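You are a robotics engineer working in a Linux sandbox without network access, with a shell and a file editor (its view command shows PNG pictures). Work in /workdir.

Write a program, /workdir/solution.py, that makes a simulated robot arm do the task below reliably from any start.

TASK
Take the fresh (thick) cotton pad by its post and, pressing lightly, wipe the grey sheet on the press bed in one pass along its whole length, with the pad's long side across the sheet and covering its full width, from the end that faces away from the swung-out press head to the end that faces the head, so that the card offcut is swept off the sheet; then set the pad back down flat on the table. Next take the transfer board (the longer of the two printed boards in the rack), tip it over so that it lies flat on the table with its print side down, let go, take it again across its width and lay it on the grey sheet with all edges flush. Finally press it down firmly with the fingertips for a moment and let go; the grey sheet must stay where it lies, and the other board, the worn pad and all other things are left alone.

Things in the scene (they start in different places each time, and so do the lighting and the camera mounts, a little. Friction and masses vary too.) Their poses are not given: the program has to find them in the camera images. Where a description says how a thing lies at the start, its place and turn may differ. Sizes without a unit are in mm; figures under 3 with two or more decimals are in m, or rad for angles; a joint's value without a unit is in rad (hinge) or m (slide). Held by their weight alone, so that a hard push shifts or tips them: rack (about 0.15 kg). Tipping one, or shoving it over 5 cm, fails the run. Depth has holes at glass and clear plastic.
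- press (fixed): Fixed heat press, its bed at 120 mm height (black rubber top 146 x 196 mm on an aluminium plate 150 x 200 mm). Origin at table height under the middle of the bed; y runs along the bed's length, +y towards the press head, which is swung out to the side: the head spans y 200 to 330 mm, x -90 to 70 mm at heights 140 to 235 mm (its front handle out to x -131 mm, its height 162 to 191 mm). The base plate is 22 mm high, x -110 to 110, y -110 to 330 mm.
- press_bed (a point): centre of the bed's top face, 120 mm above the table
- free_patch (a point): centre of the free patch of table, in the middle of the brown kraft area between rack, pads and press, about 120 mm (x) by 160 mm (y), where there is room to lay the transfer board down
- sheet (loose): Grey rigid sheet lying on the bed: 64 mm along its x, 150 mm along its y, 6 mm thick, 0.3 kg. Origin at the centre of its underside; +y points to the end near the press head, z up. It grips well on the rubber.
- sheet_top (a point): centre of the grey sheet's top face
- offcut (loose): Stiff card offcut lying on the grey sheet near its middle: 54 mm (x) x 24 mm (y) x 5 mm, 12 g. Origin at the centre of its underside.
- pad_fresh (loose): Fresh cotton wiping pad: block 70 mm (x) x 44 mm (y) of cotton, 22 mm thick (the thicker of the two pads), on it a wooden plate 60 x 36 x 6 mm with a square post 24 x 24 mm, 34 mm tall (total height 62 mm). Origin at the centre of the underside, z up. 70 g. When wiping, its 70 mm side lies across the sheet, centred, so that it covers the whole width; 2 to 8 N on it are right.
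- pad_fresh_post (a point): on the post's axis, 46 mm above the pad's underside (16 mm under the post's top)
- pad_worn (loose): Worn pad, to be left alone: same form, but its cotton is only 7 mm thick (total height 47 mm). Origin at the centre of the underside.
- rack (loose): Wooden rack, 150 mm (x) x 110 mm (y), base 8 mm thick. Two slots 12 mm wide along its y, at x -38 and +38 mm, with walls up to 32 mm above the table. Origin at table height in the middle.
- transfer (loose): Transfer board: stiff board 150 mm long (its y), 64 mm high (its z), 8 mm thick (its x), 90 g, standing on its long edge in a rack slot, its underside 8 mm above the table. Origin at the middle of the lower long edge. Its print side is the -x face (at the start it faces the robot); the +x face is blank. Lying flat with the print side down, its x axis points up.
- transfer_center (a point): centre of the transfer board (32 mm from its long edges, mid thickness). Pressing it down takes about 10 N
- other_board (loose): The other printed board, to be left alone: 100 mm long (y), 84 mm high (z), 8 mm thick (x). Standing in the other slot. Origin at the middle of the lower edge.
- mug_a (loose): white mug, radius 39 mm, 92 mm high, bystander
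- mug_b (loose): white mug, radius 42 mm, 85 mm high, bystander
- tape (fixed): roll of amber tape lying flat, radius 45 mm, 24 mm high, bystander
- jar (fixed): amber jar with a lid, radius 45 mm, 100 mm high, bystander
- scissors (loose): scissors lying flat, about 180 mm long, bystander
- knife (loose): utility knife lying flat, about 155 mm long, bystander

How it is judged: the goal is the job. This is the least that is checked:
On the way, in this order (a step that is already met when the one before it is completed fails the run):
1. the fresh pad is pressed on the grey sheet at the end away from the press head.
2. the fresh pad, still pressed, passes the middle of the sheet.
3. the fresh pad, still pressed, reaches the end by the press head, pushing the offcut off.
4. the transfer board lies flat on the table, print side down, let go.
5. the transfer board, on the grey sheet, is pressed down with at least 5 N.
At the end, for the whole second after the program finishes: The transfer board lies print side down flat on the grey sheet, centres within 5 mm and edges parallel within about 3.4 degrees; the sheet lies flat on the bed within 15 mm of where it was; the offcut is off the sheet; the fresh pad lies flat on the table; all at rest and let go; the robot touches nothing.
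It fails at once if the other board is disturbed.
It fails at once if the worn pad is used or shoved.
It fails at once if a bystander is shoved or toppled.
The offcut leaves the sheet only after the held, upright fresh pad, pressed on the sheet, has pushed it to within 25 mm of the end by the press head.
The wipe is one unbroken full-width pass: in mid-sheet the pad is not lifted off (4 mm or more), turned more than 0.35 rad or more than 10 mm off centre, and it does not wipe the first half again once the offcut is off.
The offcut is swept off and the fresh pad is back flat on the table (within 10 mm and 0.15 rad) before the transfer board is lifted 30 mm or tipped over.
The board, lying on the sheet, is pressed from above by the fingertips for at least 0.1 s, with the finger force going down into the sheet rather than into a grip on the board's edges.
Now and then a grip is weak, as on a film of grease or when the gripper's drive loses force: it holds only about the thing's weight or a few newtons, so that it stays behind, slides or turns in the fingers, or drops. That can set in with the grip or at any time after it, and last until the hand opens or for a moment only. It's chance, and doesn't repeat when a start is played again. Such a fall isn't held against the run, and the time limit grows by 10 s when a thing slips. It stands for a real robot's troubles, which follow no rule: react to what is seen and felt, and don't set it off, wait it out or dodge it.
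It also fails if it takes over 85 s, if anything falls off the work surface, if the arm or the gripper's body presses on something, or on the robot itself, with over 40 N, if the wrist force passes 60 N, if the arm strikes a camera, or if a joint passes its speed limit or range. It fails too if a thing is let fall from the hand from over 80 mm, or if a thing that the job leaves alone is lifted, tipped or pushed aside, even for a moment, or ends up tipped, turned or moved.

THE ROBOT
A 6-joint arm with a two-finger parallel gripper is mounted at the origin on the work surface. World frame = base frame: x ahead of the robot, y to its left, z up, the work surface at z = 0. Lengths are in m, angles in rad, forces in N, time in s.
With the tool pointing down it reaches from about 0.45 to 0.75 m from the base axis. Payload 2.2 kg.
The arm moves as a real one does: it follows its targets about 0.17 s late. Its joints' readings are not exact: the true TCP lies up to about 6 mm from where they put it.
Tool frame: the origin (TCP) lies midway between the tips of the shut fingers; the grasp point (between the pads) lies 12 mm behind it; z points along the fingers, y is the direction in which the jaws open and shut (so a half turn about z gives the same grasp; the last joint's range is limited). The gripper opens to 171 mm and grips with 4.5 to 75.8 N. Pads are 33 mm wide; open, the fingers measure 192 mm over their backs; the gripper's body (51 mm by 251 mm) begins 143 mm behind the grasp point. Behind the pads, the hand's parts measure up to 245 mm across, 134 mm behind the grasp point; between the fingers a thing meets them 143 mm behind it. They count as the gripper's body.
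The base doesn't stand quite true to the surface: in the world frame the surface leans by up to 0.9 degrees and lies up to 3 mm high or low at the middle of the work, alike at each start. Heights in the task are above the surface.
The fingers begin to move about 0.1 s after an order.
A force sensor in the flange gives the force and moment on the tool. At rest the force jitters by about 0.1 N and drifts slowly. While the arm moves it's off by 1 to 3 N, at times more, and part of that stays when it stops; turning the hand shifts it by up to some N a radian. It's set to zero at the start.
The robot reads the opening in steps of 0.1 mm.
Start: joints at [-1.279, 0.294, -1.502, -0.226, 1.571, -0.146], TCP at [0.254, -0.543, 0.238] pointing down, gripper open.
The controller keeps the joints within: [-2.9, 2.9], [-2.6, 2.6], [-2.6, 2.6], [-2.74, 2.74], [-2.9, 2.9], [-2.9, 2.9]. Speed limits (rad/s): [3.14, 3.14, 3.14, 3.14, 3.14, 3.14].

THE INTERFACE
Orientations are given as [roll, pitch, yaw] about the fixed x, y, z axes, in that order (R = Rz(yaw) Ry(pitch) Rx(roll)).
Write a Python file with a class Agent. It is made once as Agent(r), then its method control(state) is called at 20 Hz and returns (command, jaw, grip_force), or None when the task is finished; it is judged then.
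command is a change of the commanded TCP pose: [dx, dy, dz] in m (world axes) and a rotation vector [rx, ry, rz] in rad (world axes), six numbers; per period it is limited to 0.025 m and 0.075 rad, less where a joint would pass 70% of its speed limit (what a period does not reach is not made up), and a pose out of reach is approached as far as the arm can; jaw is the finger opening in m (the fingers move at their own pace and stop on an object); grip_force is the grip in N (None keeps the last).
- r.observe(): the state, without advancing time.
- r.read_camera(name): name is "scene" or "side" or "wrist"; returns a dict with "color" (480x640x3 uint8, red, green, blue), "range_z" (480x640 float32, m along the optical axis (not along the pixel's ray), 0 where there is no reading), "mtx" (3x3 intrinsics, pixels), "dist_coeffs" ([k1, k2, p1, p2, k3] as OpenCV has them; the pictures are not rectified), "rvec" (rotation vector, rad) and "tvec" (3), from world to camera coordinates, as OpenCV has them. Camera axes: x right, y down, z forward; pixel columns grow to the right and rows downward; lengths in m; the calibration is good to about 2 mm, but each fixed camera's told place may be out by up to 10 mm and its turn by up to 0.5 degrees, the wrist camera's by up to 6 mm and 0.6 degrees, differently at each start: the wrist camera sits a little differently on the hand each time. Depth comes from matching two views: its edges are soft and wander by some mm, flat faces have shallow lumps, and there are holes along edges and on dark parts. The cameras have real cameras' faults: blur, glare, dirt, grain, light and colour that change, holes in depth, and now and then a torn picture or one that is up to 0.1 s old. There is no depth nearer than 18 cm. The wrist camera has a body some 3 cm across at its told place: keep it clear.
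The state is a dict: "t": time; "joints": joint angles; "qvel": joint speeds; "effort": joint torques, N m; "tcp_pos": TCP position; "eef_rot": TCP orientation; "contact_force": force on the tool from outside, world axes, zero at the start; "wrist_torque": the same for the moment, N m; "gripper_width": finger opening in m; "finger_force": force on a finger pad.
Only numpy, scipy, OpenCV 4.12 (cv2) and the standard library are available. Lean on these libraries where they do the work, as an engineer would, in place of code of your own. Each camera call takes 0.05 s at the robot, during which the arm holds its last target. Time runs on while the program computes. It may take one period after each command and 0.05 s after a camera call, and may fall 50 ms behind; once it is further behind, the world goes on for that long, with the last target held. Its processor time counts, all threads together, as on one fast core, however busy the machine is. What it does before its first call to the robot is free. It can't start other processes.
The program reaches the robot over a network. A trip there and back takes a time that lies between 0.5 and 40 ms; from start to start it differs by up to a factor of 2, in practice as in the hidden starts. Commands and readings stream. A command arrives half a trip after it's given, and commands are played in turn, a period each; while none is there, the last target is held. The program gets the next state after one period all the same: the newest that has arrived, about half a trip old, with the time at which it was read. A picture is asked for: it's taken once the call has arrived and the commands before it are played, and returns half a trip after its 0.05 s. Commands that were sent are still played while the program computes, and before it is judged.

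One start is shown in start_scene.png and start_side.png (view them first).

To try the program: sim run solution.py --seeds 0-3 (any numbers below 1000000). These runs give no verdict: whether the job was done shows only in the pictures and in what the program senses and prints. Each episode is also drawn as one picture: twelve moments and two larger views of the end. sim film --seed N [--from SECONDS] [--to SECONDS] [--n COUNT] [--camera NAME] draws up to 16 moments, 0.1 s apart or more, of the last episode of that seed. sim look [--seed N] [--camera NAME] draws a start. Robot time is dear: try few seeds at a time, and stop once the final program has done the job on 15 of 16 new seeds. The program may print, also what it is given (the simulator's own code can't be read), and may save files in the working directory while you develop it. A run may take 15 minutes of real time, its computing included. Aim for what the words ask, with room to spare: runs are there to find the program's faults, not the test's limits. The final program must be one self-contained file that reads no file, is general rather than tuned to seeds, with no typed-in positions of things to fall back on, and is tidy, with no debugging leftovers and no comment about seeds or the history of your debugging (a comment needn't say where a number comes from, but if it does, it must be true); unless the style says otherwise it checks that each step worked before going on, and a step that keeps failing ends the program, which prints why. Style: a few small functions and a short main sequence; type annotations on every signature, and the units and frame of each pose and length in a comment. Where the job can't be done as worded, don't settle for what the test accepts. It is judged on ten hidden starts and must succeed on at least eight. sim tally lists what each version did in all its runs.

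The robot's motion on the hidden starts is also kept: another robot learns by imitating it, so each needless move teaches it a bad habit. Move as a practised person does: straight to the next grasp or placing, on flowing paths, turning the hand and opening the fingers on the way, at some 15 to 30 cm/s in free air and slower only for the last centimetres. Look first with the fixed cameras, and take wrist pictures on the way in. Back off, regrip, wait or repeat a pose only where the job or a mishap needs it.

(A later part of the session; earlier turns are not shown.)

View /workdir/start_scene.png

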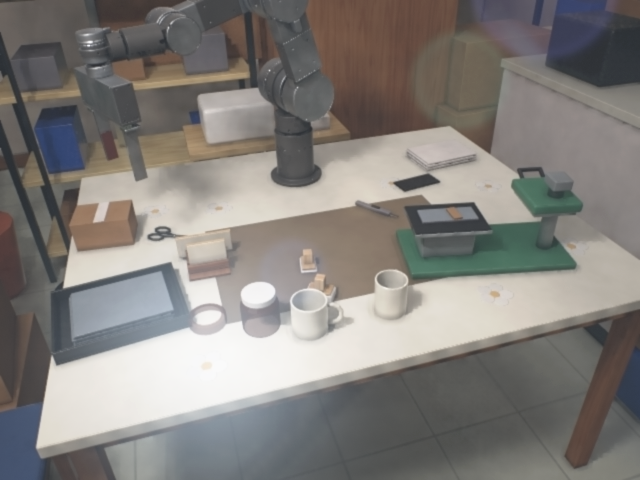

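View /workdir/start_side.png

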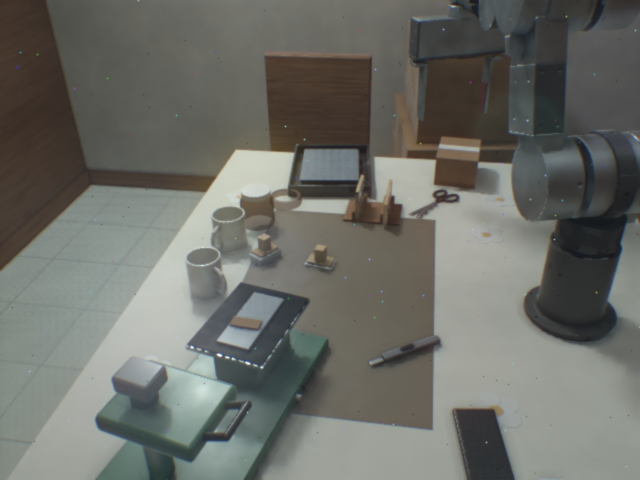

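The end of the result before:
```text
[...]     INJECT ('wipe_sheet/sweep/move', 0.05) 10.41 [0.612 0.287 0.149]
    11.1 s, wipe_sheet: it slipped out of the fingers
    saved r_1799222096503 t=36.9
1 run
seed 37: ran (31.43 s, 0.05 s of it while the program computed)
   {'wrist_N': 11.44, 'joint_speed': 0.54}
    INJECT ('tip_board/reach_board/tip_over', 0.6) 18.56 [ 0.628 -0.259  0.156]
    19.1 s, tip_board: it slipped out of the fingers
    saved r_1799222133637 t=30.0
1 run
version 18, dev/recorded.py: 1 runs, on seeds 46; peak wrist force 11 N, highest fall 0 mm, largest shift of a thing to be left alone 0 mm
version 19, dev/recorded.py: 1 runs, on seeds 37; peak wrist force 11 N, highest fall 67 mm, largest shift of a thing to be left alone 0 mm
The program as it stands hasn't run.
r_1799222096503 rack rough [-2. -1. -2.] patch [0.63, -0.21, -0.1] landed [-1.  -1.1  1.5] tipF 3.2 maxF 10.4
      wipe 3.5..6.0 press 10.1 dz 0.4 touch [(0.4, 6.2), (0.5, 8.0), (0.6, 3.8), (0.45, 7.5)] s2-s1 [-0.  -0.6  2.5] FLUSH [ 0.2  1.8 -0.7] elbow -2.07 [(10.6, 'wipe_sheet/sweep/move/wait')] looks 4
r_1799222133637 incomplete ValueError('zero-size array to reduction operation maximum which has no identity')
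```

```bash
cd /workdir && python3 - <<'E'
import cv2,numpy as np,glob,os
f=sorted(glob.glob('pics/film_*'),key=os.path.getmtime)[-2:]
cv2.imwrite('pics/w.png',np.vstack([cv2.imread(k)[675:] for k in f]))
E
```

View /workdir/pics/w.png

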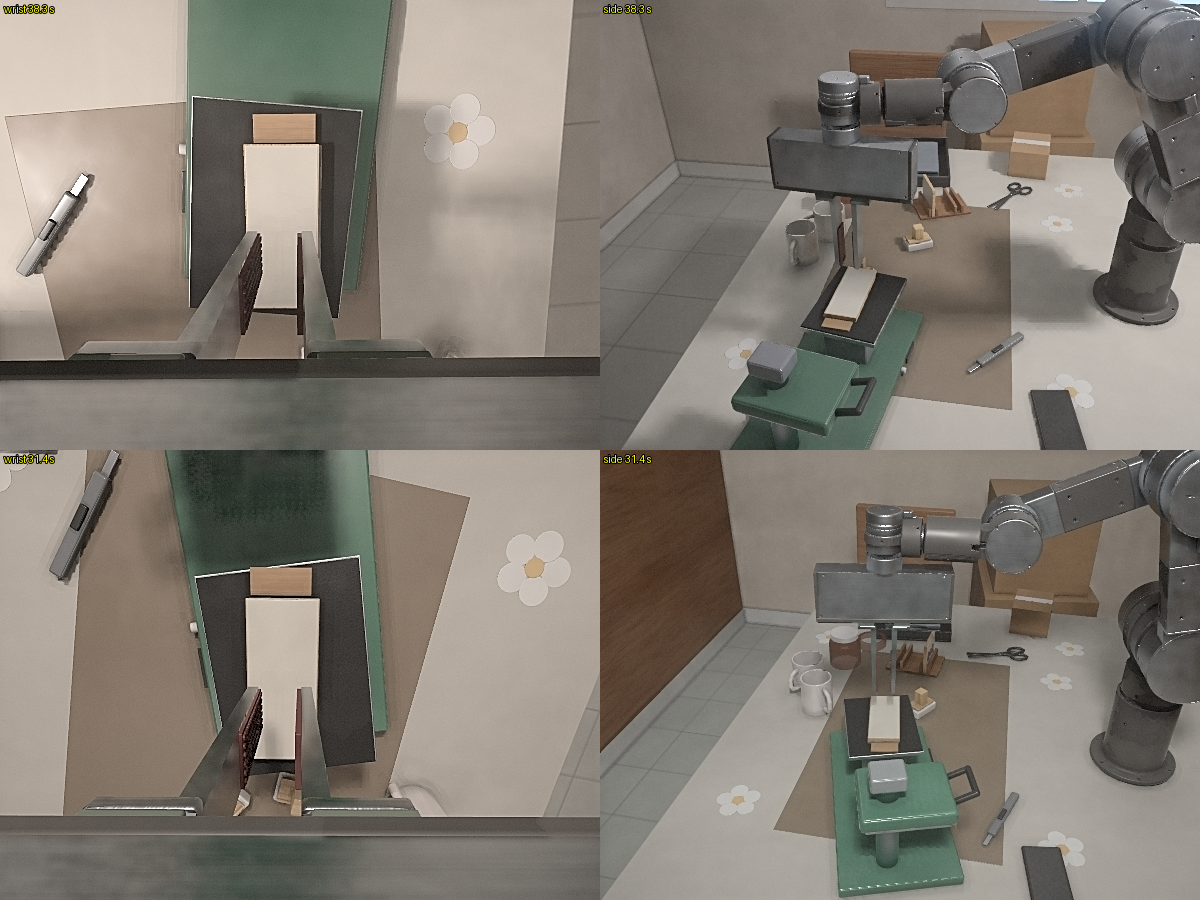

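```bash
cd /workdir && sed -n 1,60p solution.py; sed -n '/^class Agent/,$p' solution.py; wc -l solution.py; grep -n -i "seed\|debug\|open(\|pickle" solution.py
```

```text
"""Wipe the sheet on the press bed, tip the transfer board over, lay it on the sheet and press it.

Units are m, rad, N and s. Positions are in the base frame unless a comment says otherwise.
A "level" is a height above the table. The "pose" of a thing is [x, y, z, yaw] of the middle of
its top face, yaw being the direction of its x axis. A "hand pose" is [x, y, z, yaw, lean] of the
TCP: the fingers point down, the jaws open across yaw, and lean tilts the wrist towards yaw.
"""
from copy import copy
from functools import partial
from typing import Any, Callable, Generator, Iterator, Optional, Sequence

import cv2
import numpy as np
from scipy import ndimage, optimize
from scipy.spatial.transform import Rotation

Array = np.ndarray
Command = tuple[Array, float, float]
Motion = Generator[Command, None, Any]
Size = tuple[float, float]

# Sizes along a thing's own x and y, m.
POST, COTTON = (0.024, 0.024), (0.070, 0.044)
BOARD = (0.064, 0.150)  # the lying transfer board, and the sheet
# Heights above a thing's own underside, m.
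POST_TOP, PLATE_TOP, COTTON_TOP, THICKNESS = 0.062, 0.028, 0.022, 0.008
# Levels, m.
BASE_TOP, RACKED_TOP, BED_TOP, SHEET_TOP = 0.022, 0.072, 0.120, 0.126
HOVER = 0.150  # fingertips pass over everything but the press head

PAD_GRIP = 0.029  # fingertips above the pad's underside, m
END_GRIP = 0.016  # fingertips below the standing board's top edge, m
TIP_ANGLE = 0.55  # lean of the board when its lower edge meets the table, rad
WIPE_FORCE, PRESS_FORCE = 4.6, 11.0  # N
TRIES = 4  # for each step

PERIOD, LAG = 0.05, 0.2  # control period and the arm's delay, s
OPEN, CREEP = 0.171, 0.007  # widest opening, m; speed when feeling for a surface, m/s
START = np.array([0.254, -0.543, 0.238, -1.133, 0.0])  # hand pose commanded at the start
FINGERTIP = (0.0155, 0.0, -0.0055)  # midway between the fingertips' corners in depth, tool frame, m
X, Y, Z, YAW, LEAN = np.eye(5)  # unit steps of a hand pose

# Plan of the table within the arm's reach: corner [x, y] in m, number of cells, cell size in m.
MAP_LOW, MAP_SHAPE, CELL = np.array([0.25, -0.50]), (130, 230), 0.005


class Mishap(Exception):
    """A step did not work; it may be tried again."""


def wrap(angle: float, period: float) -> float:
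    """The angle brought within half a period of zero, rad."""
    return (angle + period / 2) % period - period / 2


def axes(yaw: float) -> Array:
    """Rows: the x and y axes of a thing turned by yaw, in the base frame's xy plane."""
    return np.array([[np.cos(yaw), np.sin(yaw)], [-np.sin(yaw), np.cos(yaw)]])


class Agent:
    def __init__(self, r: Any) -> None:
        self.r, self.hand = r, Hand()
        self.seen = np.zeros((4, *MAP_SHAPE))  # sum of the wrist pictures' table plans
        self.pad: Optional[Array] = None  # pose of the fresh pad, last known
        self.home: Optional[Array] = None  # its pose at the start
        self.board: Optional[Array] = None  # pose of the transfer board, last known
        self.patch: Optional[Array] = None  # pose on the table where it is to lie after tipping
        self.free = np.zeros(MAP_SHAPE)  # plan of the bare table when the board leaves the rack
        self.wiped, self.standing, self.retry = False, True, False
        self.script = self.main()

    def control(self, state: dict) -> Optional[Command]:
        self.hand.state = state
        return next(self.script, None)

    def main(self) -> Iterator[Command]:
        """The steps of the job in turn; one that keeps failing ends the program."""
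        for step in (self.survey, self.wipe_sheet, self.tip_board, self.lay_board, self.press_board):
            for attempt in range(TRIES):
                self.retry = attempt > 0
                try:
                    if self.retry and step != self.survey:
                        yield from self.hand.back_off()
                    yield from step()
                    break
                except Mishap as mishap:
                    reason = str(mishap)
                    print(f"{self.hand.state['t']:.1f} s, {step.__name__}: {reason}")
            else:
                print(f"Giving up after {TRIES} tries of {step.__name__}: {reason}")
                return

    def survey(self) -> Motion:
        """Find the sheet, the offcut and the likely pads with the fixed cameras; calibrate the wrist's."""
        yield from self.hand.tick()
        side, scene = View(self.r.read_camera("side")), View(self.r.read_camera("scene"))
        shots = [self.r.read_camera("wrist") for _ in range(3)]
        self.correction, self.mount = calibrate_wrist(shots, self.hand.state)
        self.sheet = self.sheet_from_side = find_sheet(side, find_press(side), 0.04, 0.45, use_depth=False)
        tint = offcut_tint(side, self.sheet)[15:-15]
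        self.tint = tint.max()
        self.offcut_from = 0.001 * np.argmax(tint > self.tint / 2) - 0.060  # along the sheet's y, m
        self.guesses = [at(guess, z=HOVER) for guess in guess_pads([side, scene])[:3]]
        self.guesses.append(at(self.sheet, y=-0.3, z=0.1))

    def look(self) -> View:
        """Take a wrist picture and add it to the table plans."""
        view = View(self.r.read_camera("wrist"), self.correction)
        self.seen += view.counts()
        return view

    def free_table(self) -> Array:
        """Plan of the table that has been seen bare, less the place where the fresh pad now stands."""
        free = np.uint8(self.seen[0] > 2 * self.seen[1])
        return cv2.circle(free, np.int32((self.pad[:2] - MAP_LOW) / CELL)[::-1], round(0.042 / CELL), 0, -1)

    def search(self, name: str, route: Sequence[Array],
               spot: Callable[[View, Array], Optional[Array]]) -> Motion:
        """Head for each hand pose in turn, looking on the way, until spot returns a pose."""
        self.hand.jaw = OPEN
        for place in route:
            seconds = self.hand.start(place - self.hand.goal)
            for share in (0.45, 0.25, 0.4) if seconds > 1 else (1.2,):
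                yield from self.hand.wait(share * seconds)
                pose = spot(self.look(), place[:4])
                if pose is not None:
                    return pose
        raise Mishap(f"{name} is not to be seen")

    def way_back(self, last_known: Array) -> list[Array]:
        """Hand poses from which to look for a thing that was lost on the way from last_known."""
        here = self.hand.goal.copy()
        above = np.r_[(here[:2] + last_known[:2]) / 2, 0.25, here[3], 0.0]
        return [here, above, above - np.copysign(np.pi / 2, here[3]) * YAW]

    def take_pad(self) -> Motion:
        """Pick the fresh pad up by its post, the jaws opening along the pad's short side."""
        hand = self.hand
        yaw = self.sheet[3] + wrap(self.pad[3] - self.sheet[3], np.pi)
        hover = np.r_[self.pad[:2], max(HOVER, self.pad[2] + 0.06), yaw, 0.0]
        hand.jaw = 0.07
        yield from hand.rise(hover[2], lead=0.1)
        yield from hand.travel(hover)
        pad = find_pad(self.look(), self.pad, 0.04)
        if pad is None:
            raise Mishap("the fresh pad is not where it was seen")
        self.pad = np.r_[pad[:3], yaw + wrap(pad[3] - yaw, np.pi)]
        self.home = self.pad if self.home is None else self.home
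        hand.jaw = 0.05
        yield from hand.descend(at(self.pad, z=PAD_GRIP - POST_TOP))
        on_press = pad[2] > BED_TOP
        yield from hand.pick_up(POST[1], 15.0, SHEET_TOP + PAD_GRIP + 0.042, lead=0.1 if on_press else 0.45)

    def sweep(self) -> Motion:
        """Carry the pad to the sheet's end away from the head and wipe to the other end."""
        hand = self.hand
        first = np.clip(self.offcut_from - COTTON[1] / 2 - 0.006, -0.074, -0.058)  # along the sheet's y, m
        yield from hand.travel(np.r_[at(self.sheet, y=first - 0.015)[:2], hand.goal[2], self.sheet[3], 0.0])
        view = self.look()
        self.sheet = find_sheet(view, self.sheet, 0.035, 0.1, use_depth=True)
        aside, below = pad_in_hand(view, self.mount)
        yield from hand.descend(at(self.sheet, -aside, first, below + 0.0015))
        zero = yield from hand.touch()
        yield from hand.bear(zero, WIPE_FORCE, 2.0, 0.2)
        stroke = (at(self.sheet, -aside, 0.064) - hand.goal) * (X + Y)
        stroke[2] = view.table[:2] @ stroke[:2]
        yield from hand.bear(zero, WIPE_FORCE, 2.0, hand.start(stroke, 1.8) + LAG)
        self.wiped, self.pad = True, hand.goal[:4].copy()
        yield from hand.move(0.045 * Z, lead=0.15)

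    def check_swept(self) -> None:
        """Make sure with the side camera that the offcut has left the sheet."""
        tints = (offcut_tint(View(self.r.read_camera("side")), self.sheet_from_side) for _ in range(2))
        if all(tint[:-8].max() > 0.6 * self.tint for tint in tints):
            self.wiped = False
            raise Mishap("the offcut is still on the sheet")

    def wipe_sheet(self) -> Motion:
        """Take the fresh pad, wipe the sheet and put the pad back where it stood."""
        hand = self.hand
        if not hand.held:
            if self.pad is None:
                on_table = partial(find_pad, supports=[0.0])
                self.pad = yield from self.search("the fresh pad", self.guesses, on_table)
            else:
                self.pad = yield from self.search("the upright fresh pad", self.way_back(self.pad), find_pad)
            if self.wiped and self.pad[2] < POST_TOP + BASE_TOP / 2:
                return self.check_swept()
            yield from self.take_pad()
        yield from hand.rise(SHEET_TOP + PAD_GRIP + 0.035, lead=0.1)
        if not self.wiped:
            yield from self.sweep()
        yield from hand.move((at(self.home) - hand.goal) * (1 - Z), lead=0.45)
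        _, below = pad_in_hand(self.look(), self.mount)
        yield from hand.descend(at(self.home, z=below + 0.001 - POST_TOP))
        yield from hand.touch()
        yield from hand.tick()
        self.check_swept()
        yield from hand.release(0.06)
        self.pad = self.home
        yield from hand.rise(HOVER, lead=0.35)

    def spot_board(self, view: View, near: Array) -> Optional[Array]:
        """Pose of the transfer board, lying or standing, if in view."""
        lying = None if self.patch is None else find_lying(view, near, 0.35, np.pi / 2)
        self.standing = lying is None
        if self.standing:
            return measure_standing(view)
        middle = min(self.sheet[3], np.arctan2(lying[1], lying[0]) - 0.6)  # of the yaws within reach, rad
        return np.r_[lying[:3], middle + wrap(lying[3] - middle, np.pi)]

    def take_standing(self) -> Motion:
        """Lift the standing board by its ends, the hand leaning outwards, and choose where to tip it."""
        hand, board = self.hand, self.board
        lean = next((a for a in np.arange(0.5, 0, -0.05) if reachable(board[:2], HOVER, board[3], a)), 0.0)
        hand.jaw = OPEN
        yield from hand.travel(np.r_[board[:2], HOVER, board[3], lean])
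        view = self.look()
        board = measure_standing(view)
        if board is None:
            raise Mishap("the transfer board is not where it was seen")
        self.board, self.free = board, self.free_table()
        self.patch = choose_patch(self.free, board, self.sheet, lean - TIP_ANGLE)
        self.patch[2] = view.floor(self.patch)
        yield from hand.descend(at(board, z=-END_GRIP, lean=lean))
        yield from hand.pick_up(BOARD[1], 20.0, HOVER + 0.005, lead=0.2)

    def tip_over(self) -> Motion:
        """Lean the held board, set its lower edge down and let it pivot flat between loosened fingers."""
        hand, patch = self.hand, self.patch
        arm = BOARD[0] - END_GRIP  # from the board's lower edge to the fingertips, m
        touchdown = at(patch, x=0.041 - arm * np.sin(TIP_ANGLE), z=0.002 + arm * np.cos(TIP_ANGLE),
                       lean=hand.goal[4] - TIP_ANGLE)
        yield from hand.move((touchdown - hand.goal) * (1 - Z), lead=0.35)
        yield from hand.descend(touchdown, lead=0.5)
        hand.grip = 7.0
        yield from hand.wait(0.35)
        arc = at(patch, x=-0.02, z=0.003) - hand.goal
        hand.start(arc * (X + Y), 0.8)
        yield from hand.move(arc * (Z + LEAN), seconds=1.2)
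        yield from hand.release(OPEN)
        self.board, self.standing = patch, False

    def reach_board(self) -> Motion:
        """Find the board, tip it if it stands, and end with the jaws across it; return its level, m."""
        hand = self.hand
        if self.retry or self.board is None:
            route = self.way_back(START if self.board is None else self.board)
            self.board = yield from self.search("the transfer board", route, self.spot_board)
        if self.standing:
            yield from self.take_standing()
            try:
                yield from self.tip_over()
            finally:
                hand.held = None  # after a bump the board is let go, not carried up half tipped
        hover = np.r_[self.board[:2], max(HOVER, self.board[2] + 0.06), self.board[3] + np.pi / 2, 0.0]
        yield from hand.rise(hover[2], lead=0.45)
        hand.jaw = 0.092
        yield from hand.travel(hover)
        view = self.look()
        board = find_lying(view, self.board, 0.06, 0.3)
        if board is None:
            raise Mishap("the transfer board does not lie where it should")
        self.board = board
        return board[2] - view.floor(board)

    def take_lying(self) -> Motion:
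        """Lift the lying board across its width; return where along it (its y, m) it is held."""
        board, on_press = self.board, self.board[2] > BED_TOP / 2
        y = 0.0 if on_press else choose_grip(self.free, board)
        z = 0.0003 - THICKNESS + y * np.tan(board[4])
        yield from self.hand.descend(at(board, y=y, z=z, turn=np.pi / 2, lean=-board[4]))
        yield from self.hand.pick_up(BOARD[0], 25.0, self.sheet[2] + 0.045, lead=0.1 if on_press else 0.35)
        return y

    def put_lying(self, view: View, place: Array) -> Motion:
        """Lay the held board, as the view shows it in the fingers, on the pose place and let go."""
        ahead, below = board_in_hand(view, self.mount)
        yield from self.hand.descend(at(place, y=-ahead, z=below + 0.0018, turn=np.pi / 2))
        yield from self.hand.touch()
        yield from self.hand.release(0.08)
        self.board = place

    def tip_board(self) -> Motion:
        """Get the transfer board to lie flat on the table, print side down."""
        if not self.retry:
            self.board = find_standing(self.seen)
        if not self.hand.held:
            level = yield from self.reach_board()
            if level < THICKNESS + 0.0025:
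                return
            yield from self.take_lying()
        yield from self.hand.travel(at(self.patch, z=HOVER, turn=np.pi / 2))
        yield from self.put_lying(self.look(), self.patch)
        raise Mishap("the board lay on something and had to be moved")

    def lay_board(self) -> Motion:
        """Take the lying board across its width and lay it flush on the sheet."""
        hand = self.hand
        if self.retry and not hand.held:
            yield from self.reach_board()
        held_at = 0.0 if hand.held else (yield from self.take_lying())
        yield from hand.travel(at(self.sheet, y=held_at - 0.07, z=0.04, turn=np.pi / 2), settle=0.6)
        for _ in range(2):  # a second picture if the sheet is not where it was
            view, before = self.look(), self.sheet
            self.sheet = find_sheet(view, before, 0.015, 0.08, use_depth=True)
            if is_flush(self.sheet, before):
                break
        yield from self.put_lying(view, self.sheet)
        yield from hand.move(at(self.sheet, z=0.021, turn=np.pi / 2) - hand.goal)
        board = find_lying(self.look(), self.sheet, 0.05, 0.15)
        if board is None or not is_flush(board, self.sheet):
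            raise Mishap("the board is not flush with the sheet")
        self.board = board

    def press_board(self) -> Motion:
        """Press the middle of the board with the fingertips and withdraw."""
        hand = self.hand
        hand.jaw = 0.025
        yield from hand.wait(0.1)
        yield from hand.descend(at(self.board, z=0.0015, turn=np.pi / 2))
        zero = yield from hand.touch()
        yield from hand.bear(zero, PRESS_FORCE, 0.8 * PRESS_FORCE, 0.45)
        yield from hand.move(0.07 * Z)
        yield from hand.wait(LAG)
889 solution.py
```

```bash
cd /workdir && md5sum solution.py && sim run solution.py --seeds 100-107 | sed 's/peaks (.*limit)://' ; sim tally | tail -2
```

```text
1f7251c1f83a8b20844f21da0e1d7915  solution.py
seed 100: ran (33.79 s)
   {'wrist_N': 10.53, 'joint_speed': 0.48}
seed 101: ran (33.61 s)
   {'wrist_N': 10.74, 'joint_speed': 0.55}
seed 102: ran (32.62 s)
   {'wrist_N': 9.65, 'joint_speed': 0.57}
seed 103: ran (34.79 s, 0.06 s of it while the program computed)
   {'wrist_N': 10.48, 'joint_speed': 0.56}
seed 104: ran (33.92 s, 0.06 s of it while the program computed)
   {'wrist_N': 11.0, 'joint_speed': 0.57}
seed 105: ran (36.72 s, 0.1 s of it while the program computed)
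   {'wrist_N': 10.76, 'joint_speed': 0.45}
seed 106: ran (32.84 s, 0.05 s of it while the program computed)
   {'wrist_N': 10.22, 'joint_speed': 0.44}
seed 107: ran (34.12 s, 0.05 s of it while the program computed)
   {'wrist_N': 10.26, 'joint_speed': 0.54}
seed 100 drawn, picture: /workdir/pics/film_78_100.png
seed 101 drawn, picture: /workdir/pics/film_78_101.png
seed 102 drawn, picture: /workdir/pics/film_78_102.png
seed 103 drawn, picture: /workdir/pics/film_78_103.png
seed 104 drawn, picture: /workdir/pics/film_78_104.png
seed 105 drawn, picture: /workdir/pics/film_78_105.png
seed 106 drawn, picture: /workdir/pics/film_78_106.png
seed 107 drawn, picture: /workdir/pics/film_78_107.png
8 run
version 19, dev/recorded.py: 1 runs, on seeds 37; peak wrist force 11 N, highest fall 67 mm, largest shift of a thing to be left alone 0 mm
version 20, solution.py as it stands: 8 runs, on seeds 100-107; peak wrist force 11 N, highest fall 48 mm, largest shift of a thing to be left alone 0 mm
```

```bash
cd /workdir && sim run solution.py --seeds 108-115 | sed 's/peaks (.*limit)://' ; sim tally | tail -1
python3 - <<'E'
import cv2,numpy as np,glob,os
for b in (100,108):
    ims=[]
    for s in range(b,b+8):
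        i=cv2.imread(sorted(glob.glob(f'pics/film_*_{s}.png'))[-1])[675:]
        i=np.hstack([i[:370,110:460],i[:370,700:1150]]).copy();cv2.putText(i,str(s),(5,25),0,.9,(0,0,255),2);ims.append(i)
    cv2.imwrite(f'pics/end{b}.png',np.vstack([np.hstack(ims[k:k+2]) for k in range(0,8,2)]))
E
```

View /workdir/pics/end100.png

View /workdir/pics/end108.png

```text
seed 108: ran (34.97 s, 0.05 s of it while the program computed)
   {'wrist_N': 18.43, 'joint_speed': 0.54}
seed 109: ran (34.73 s, 0.12 s of it while the program computed)
   {'wrist_N': 10.41, 'joint_speed': 0.52}
seed 110: ran (34.25 s)
   {'wrist_N': 9.46, 'joint_speed': 0.44}
seed 111: ran (35.33 s)
   {'wrist_N': 10.83, 'joint_speed': 0.57}
seed 112: ran (34.13 s)
   {'wrist_N': 10.51, 'joint_speed': 0.52}
seed 113: ran (34.09 s)
   {'wrist_N': 10.16, 'joint_speed': 0.46}
seed 114: ran (34.84 s)
   {'wrist_N': 10.39, 'joint_speed': 0.43}
seed 115: ran (32.72 s)
   {'wrist_N': 9.69, 'joint_speed': 0.46}
seed 108 drawn, picture: /workdir/pics/film_86_108.png
seed 109 drawn, picture: /workdir/pics/film_86_109.png
seed 110 drawn, picture: /workdir/pics/film_86_110.png
seed 111 drawn, picture: /workdir/pics/film_86_111.png
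seed 112 drawn, picture: /workdir/pics/film_86_112.png
seed 113 drawn, picture: /workdir/pics/film_86_113.png
seed 114 drawn, picture: /workdir/pics/film_86_114.png
seed 115 drawn, picture: /workdir/pics/film_86_115.png
8 run
version 20, solution.py as it stands: 16 runs, on seeds 100-115; peak wrist force 18 N, highest fall 52 mm, largest shift of a thing to be left alone 0 mm
```

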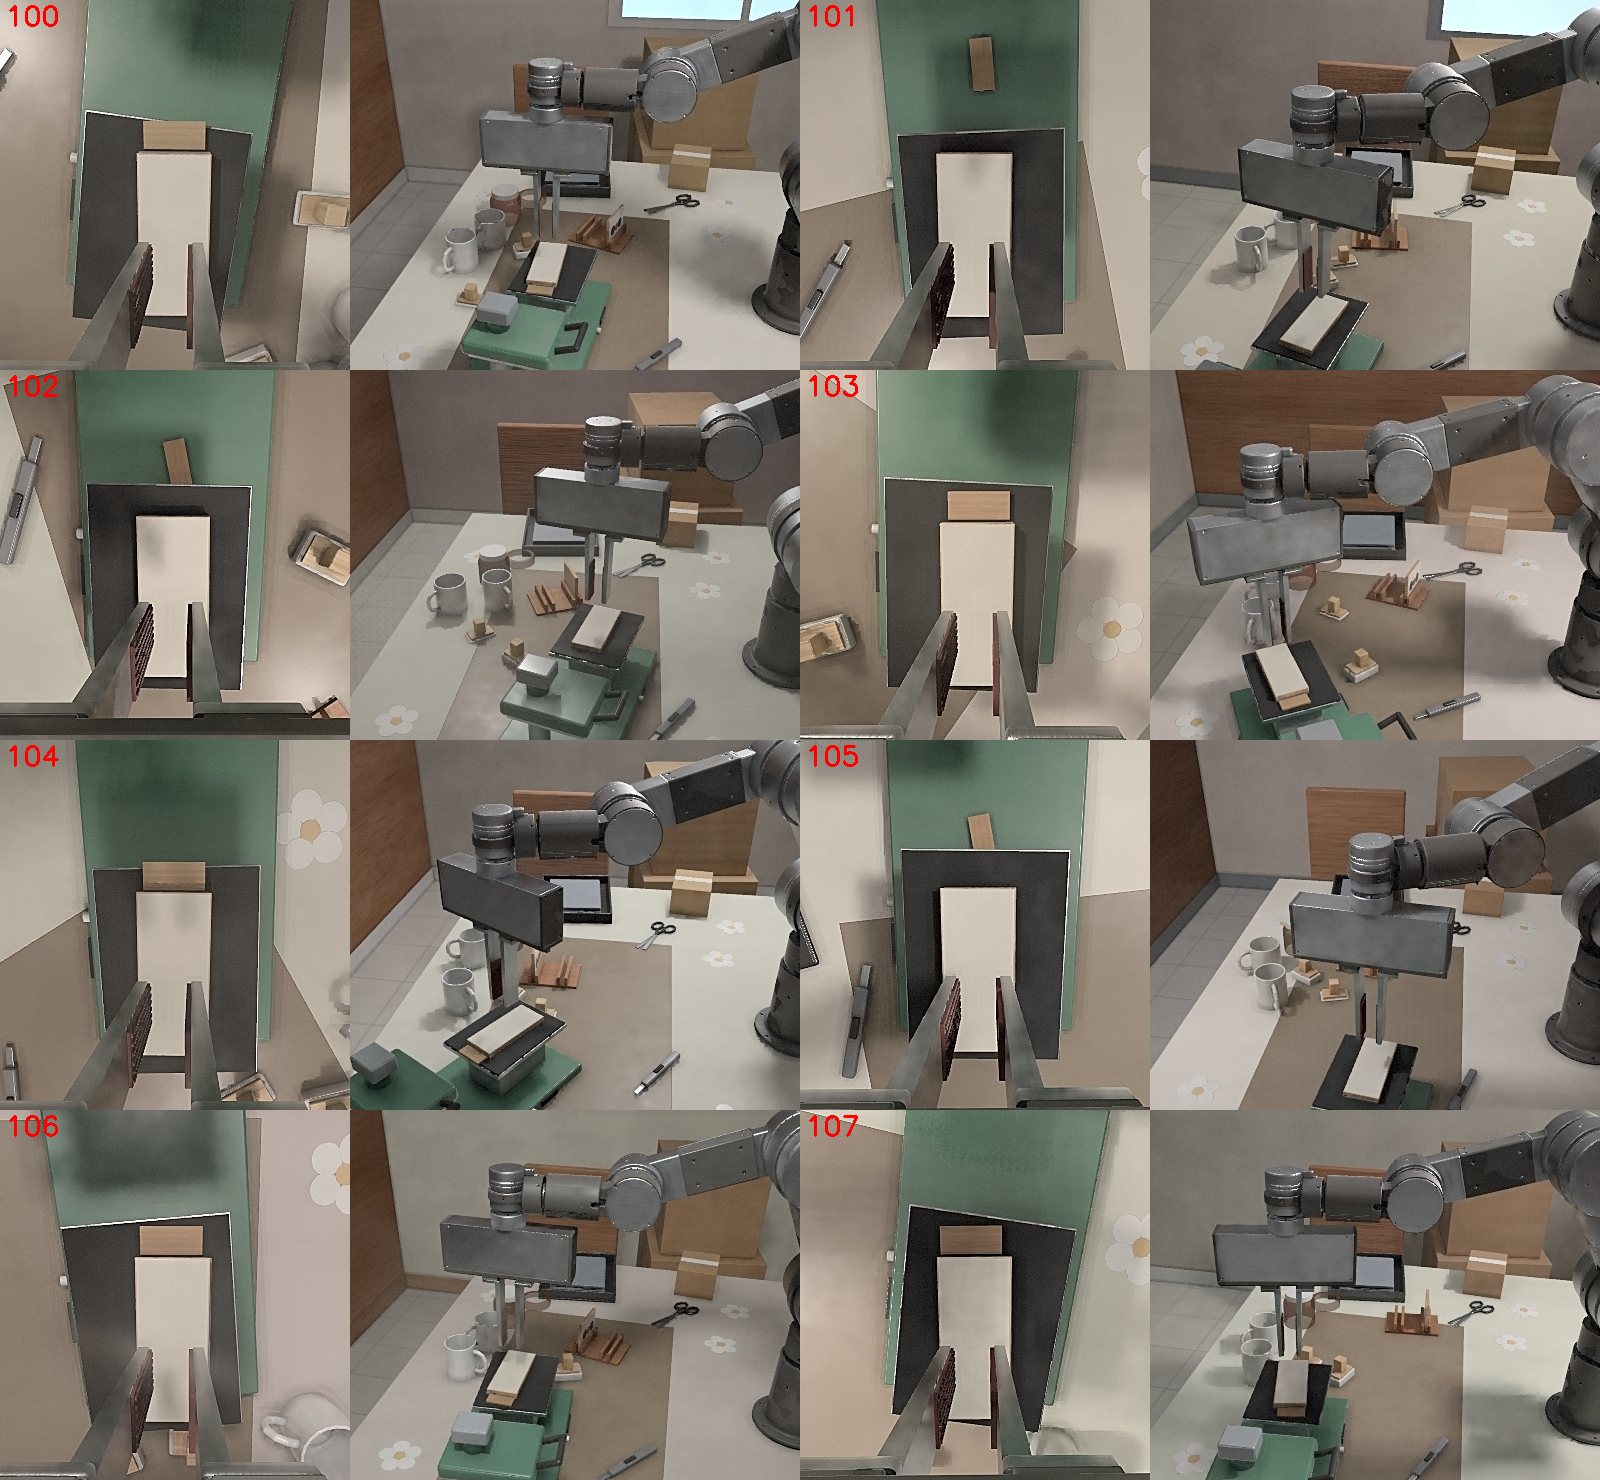

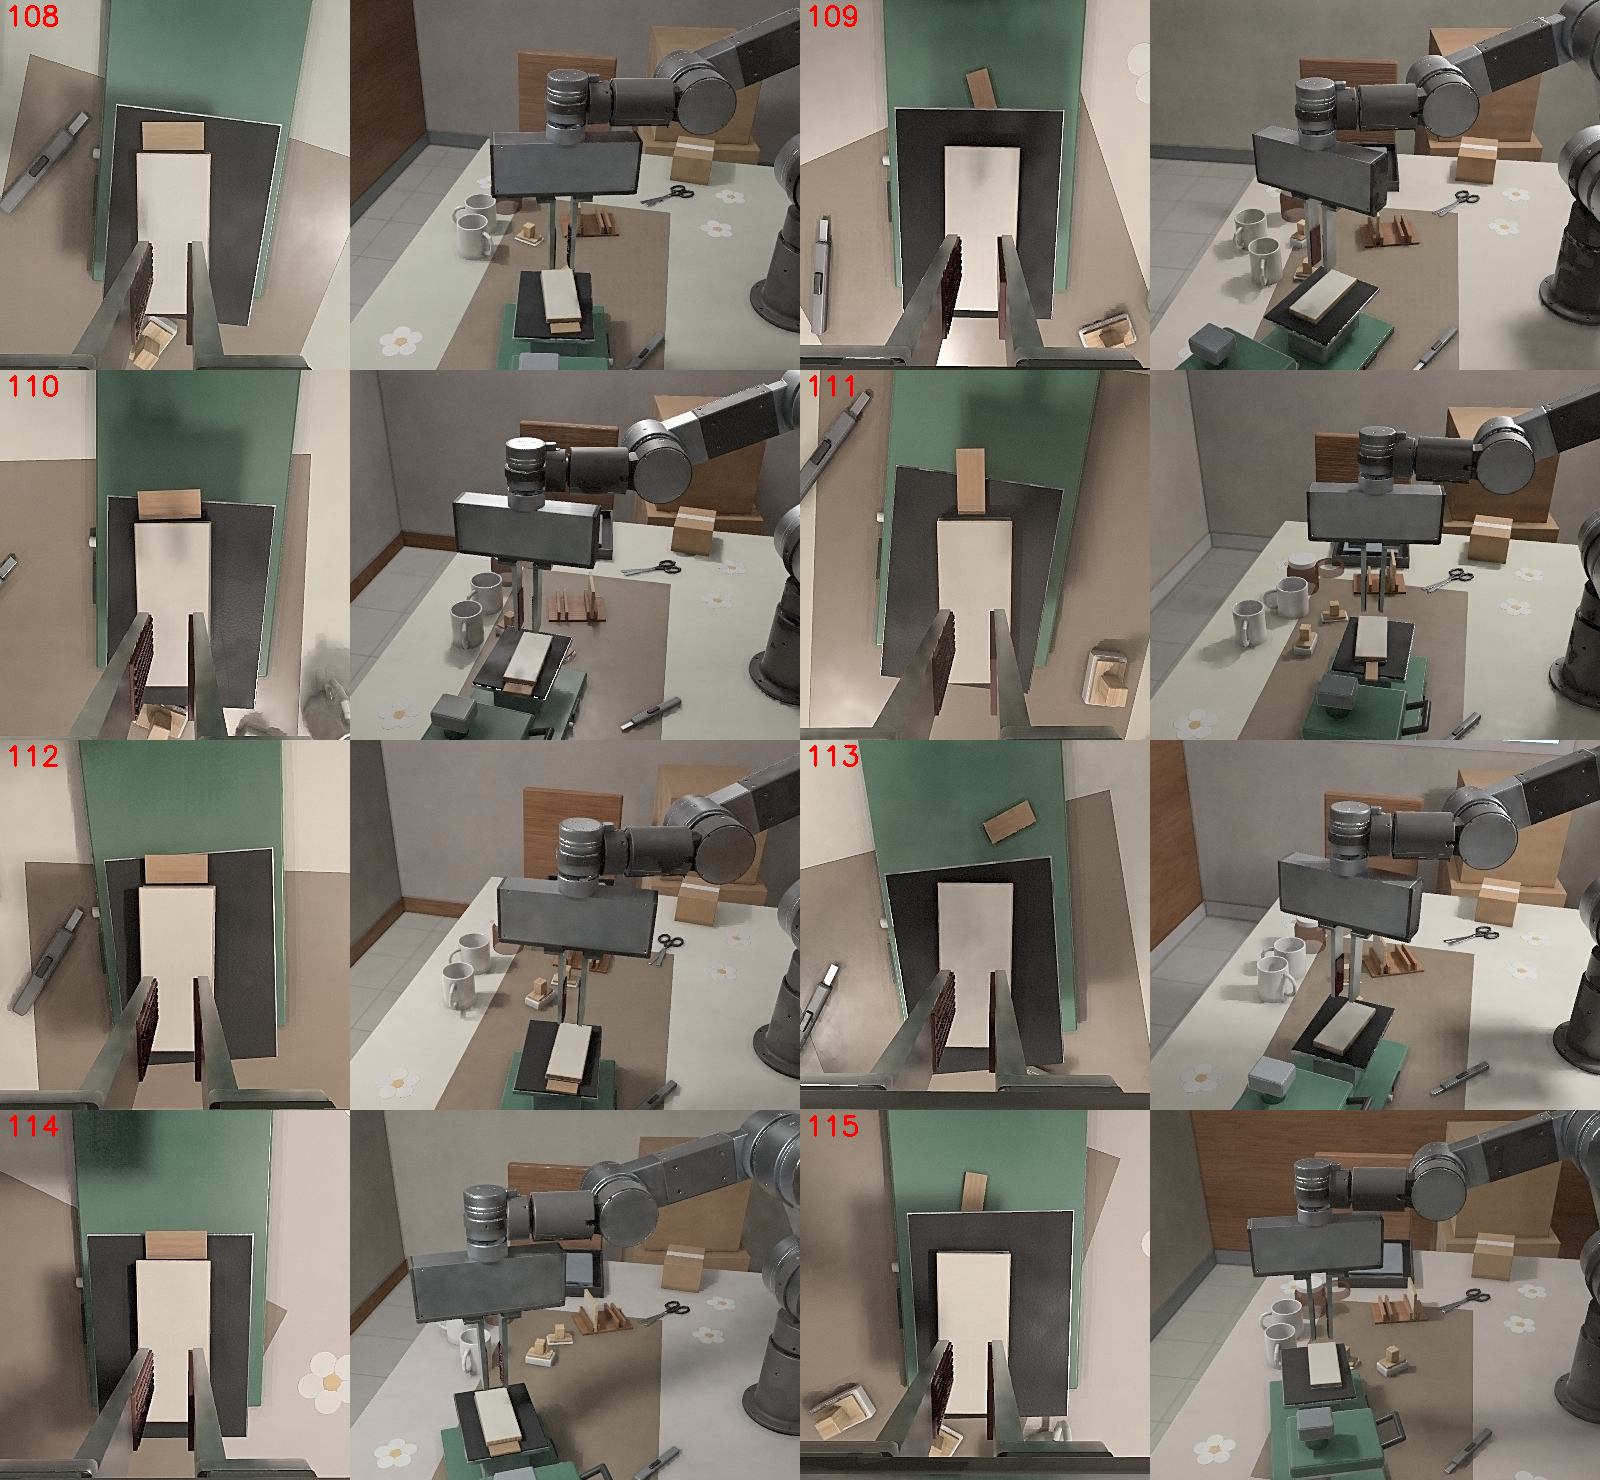

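```bash
cd /workdir && sim film --seed 108 --from 4 --to 33 --n 16 --camera side; md5sum solution.py
```

```text
picture: /workdir/pics/part_2_108.png
1f7251c1f83a8b20844f21da0e1d7915  solution.py
```

View /workdir/pics/part_2_108.png

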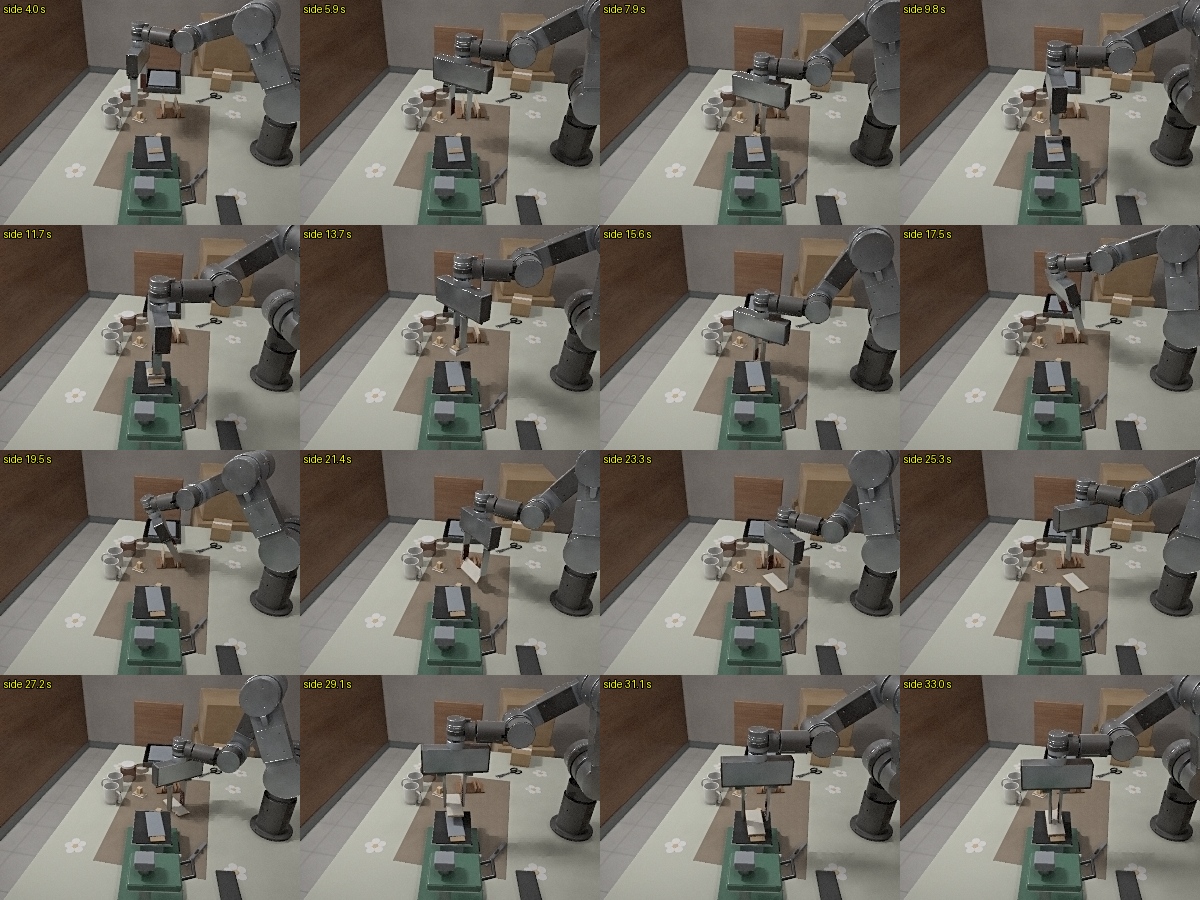

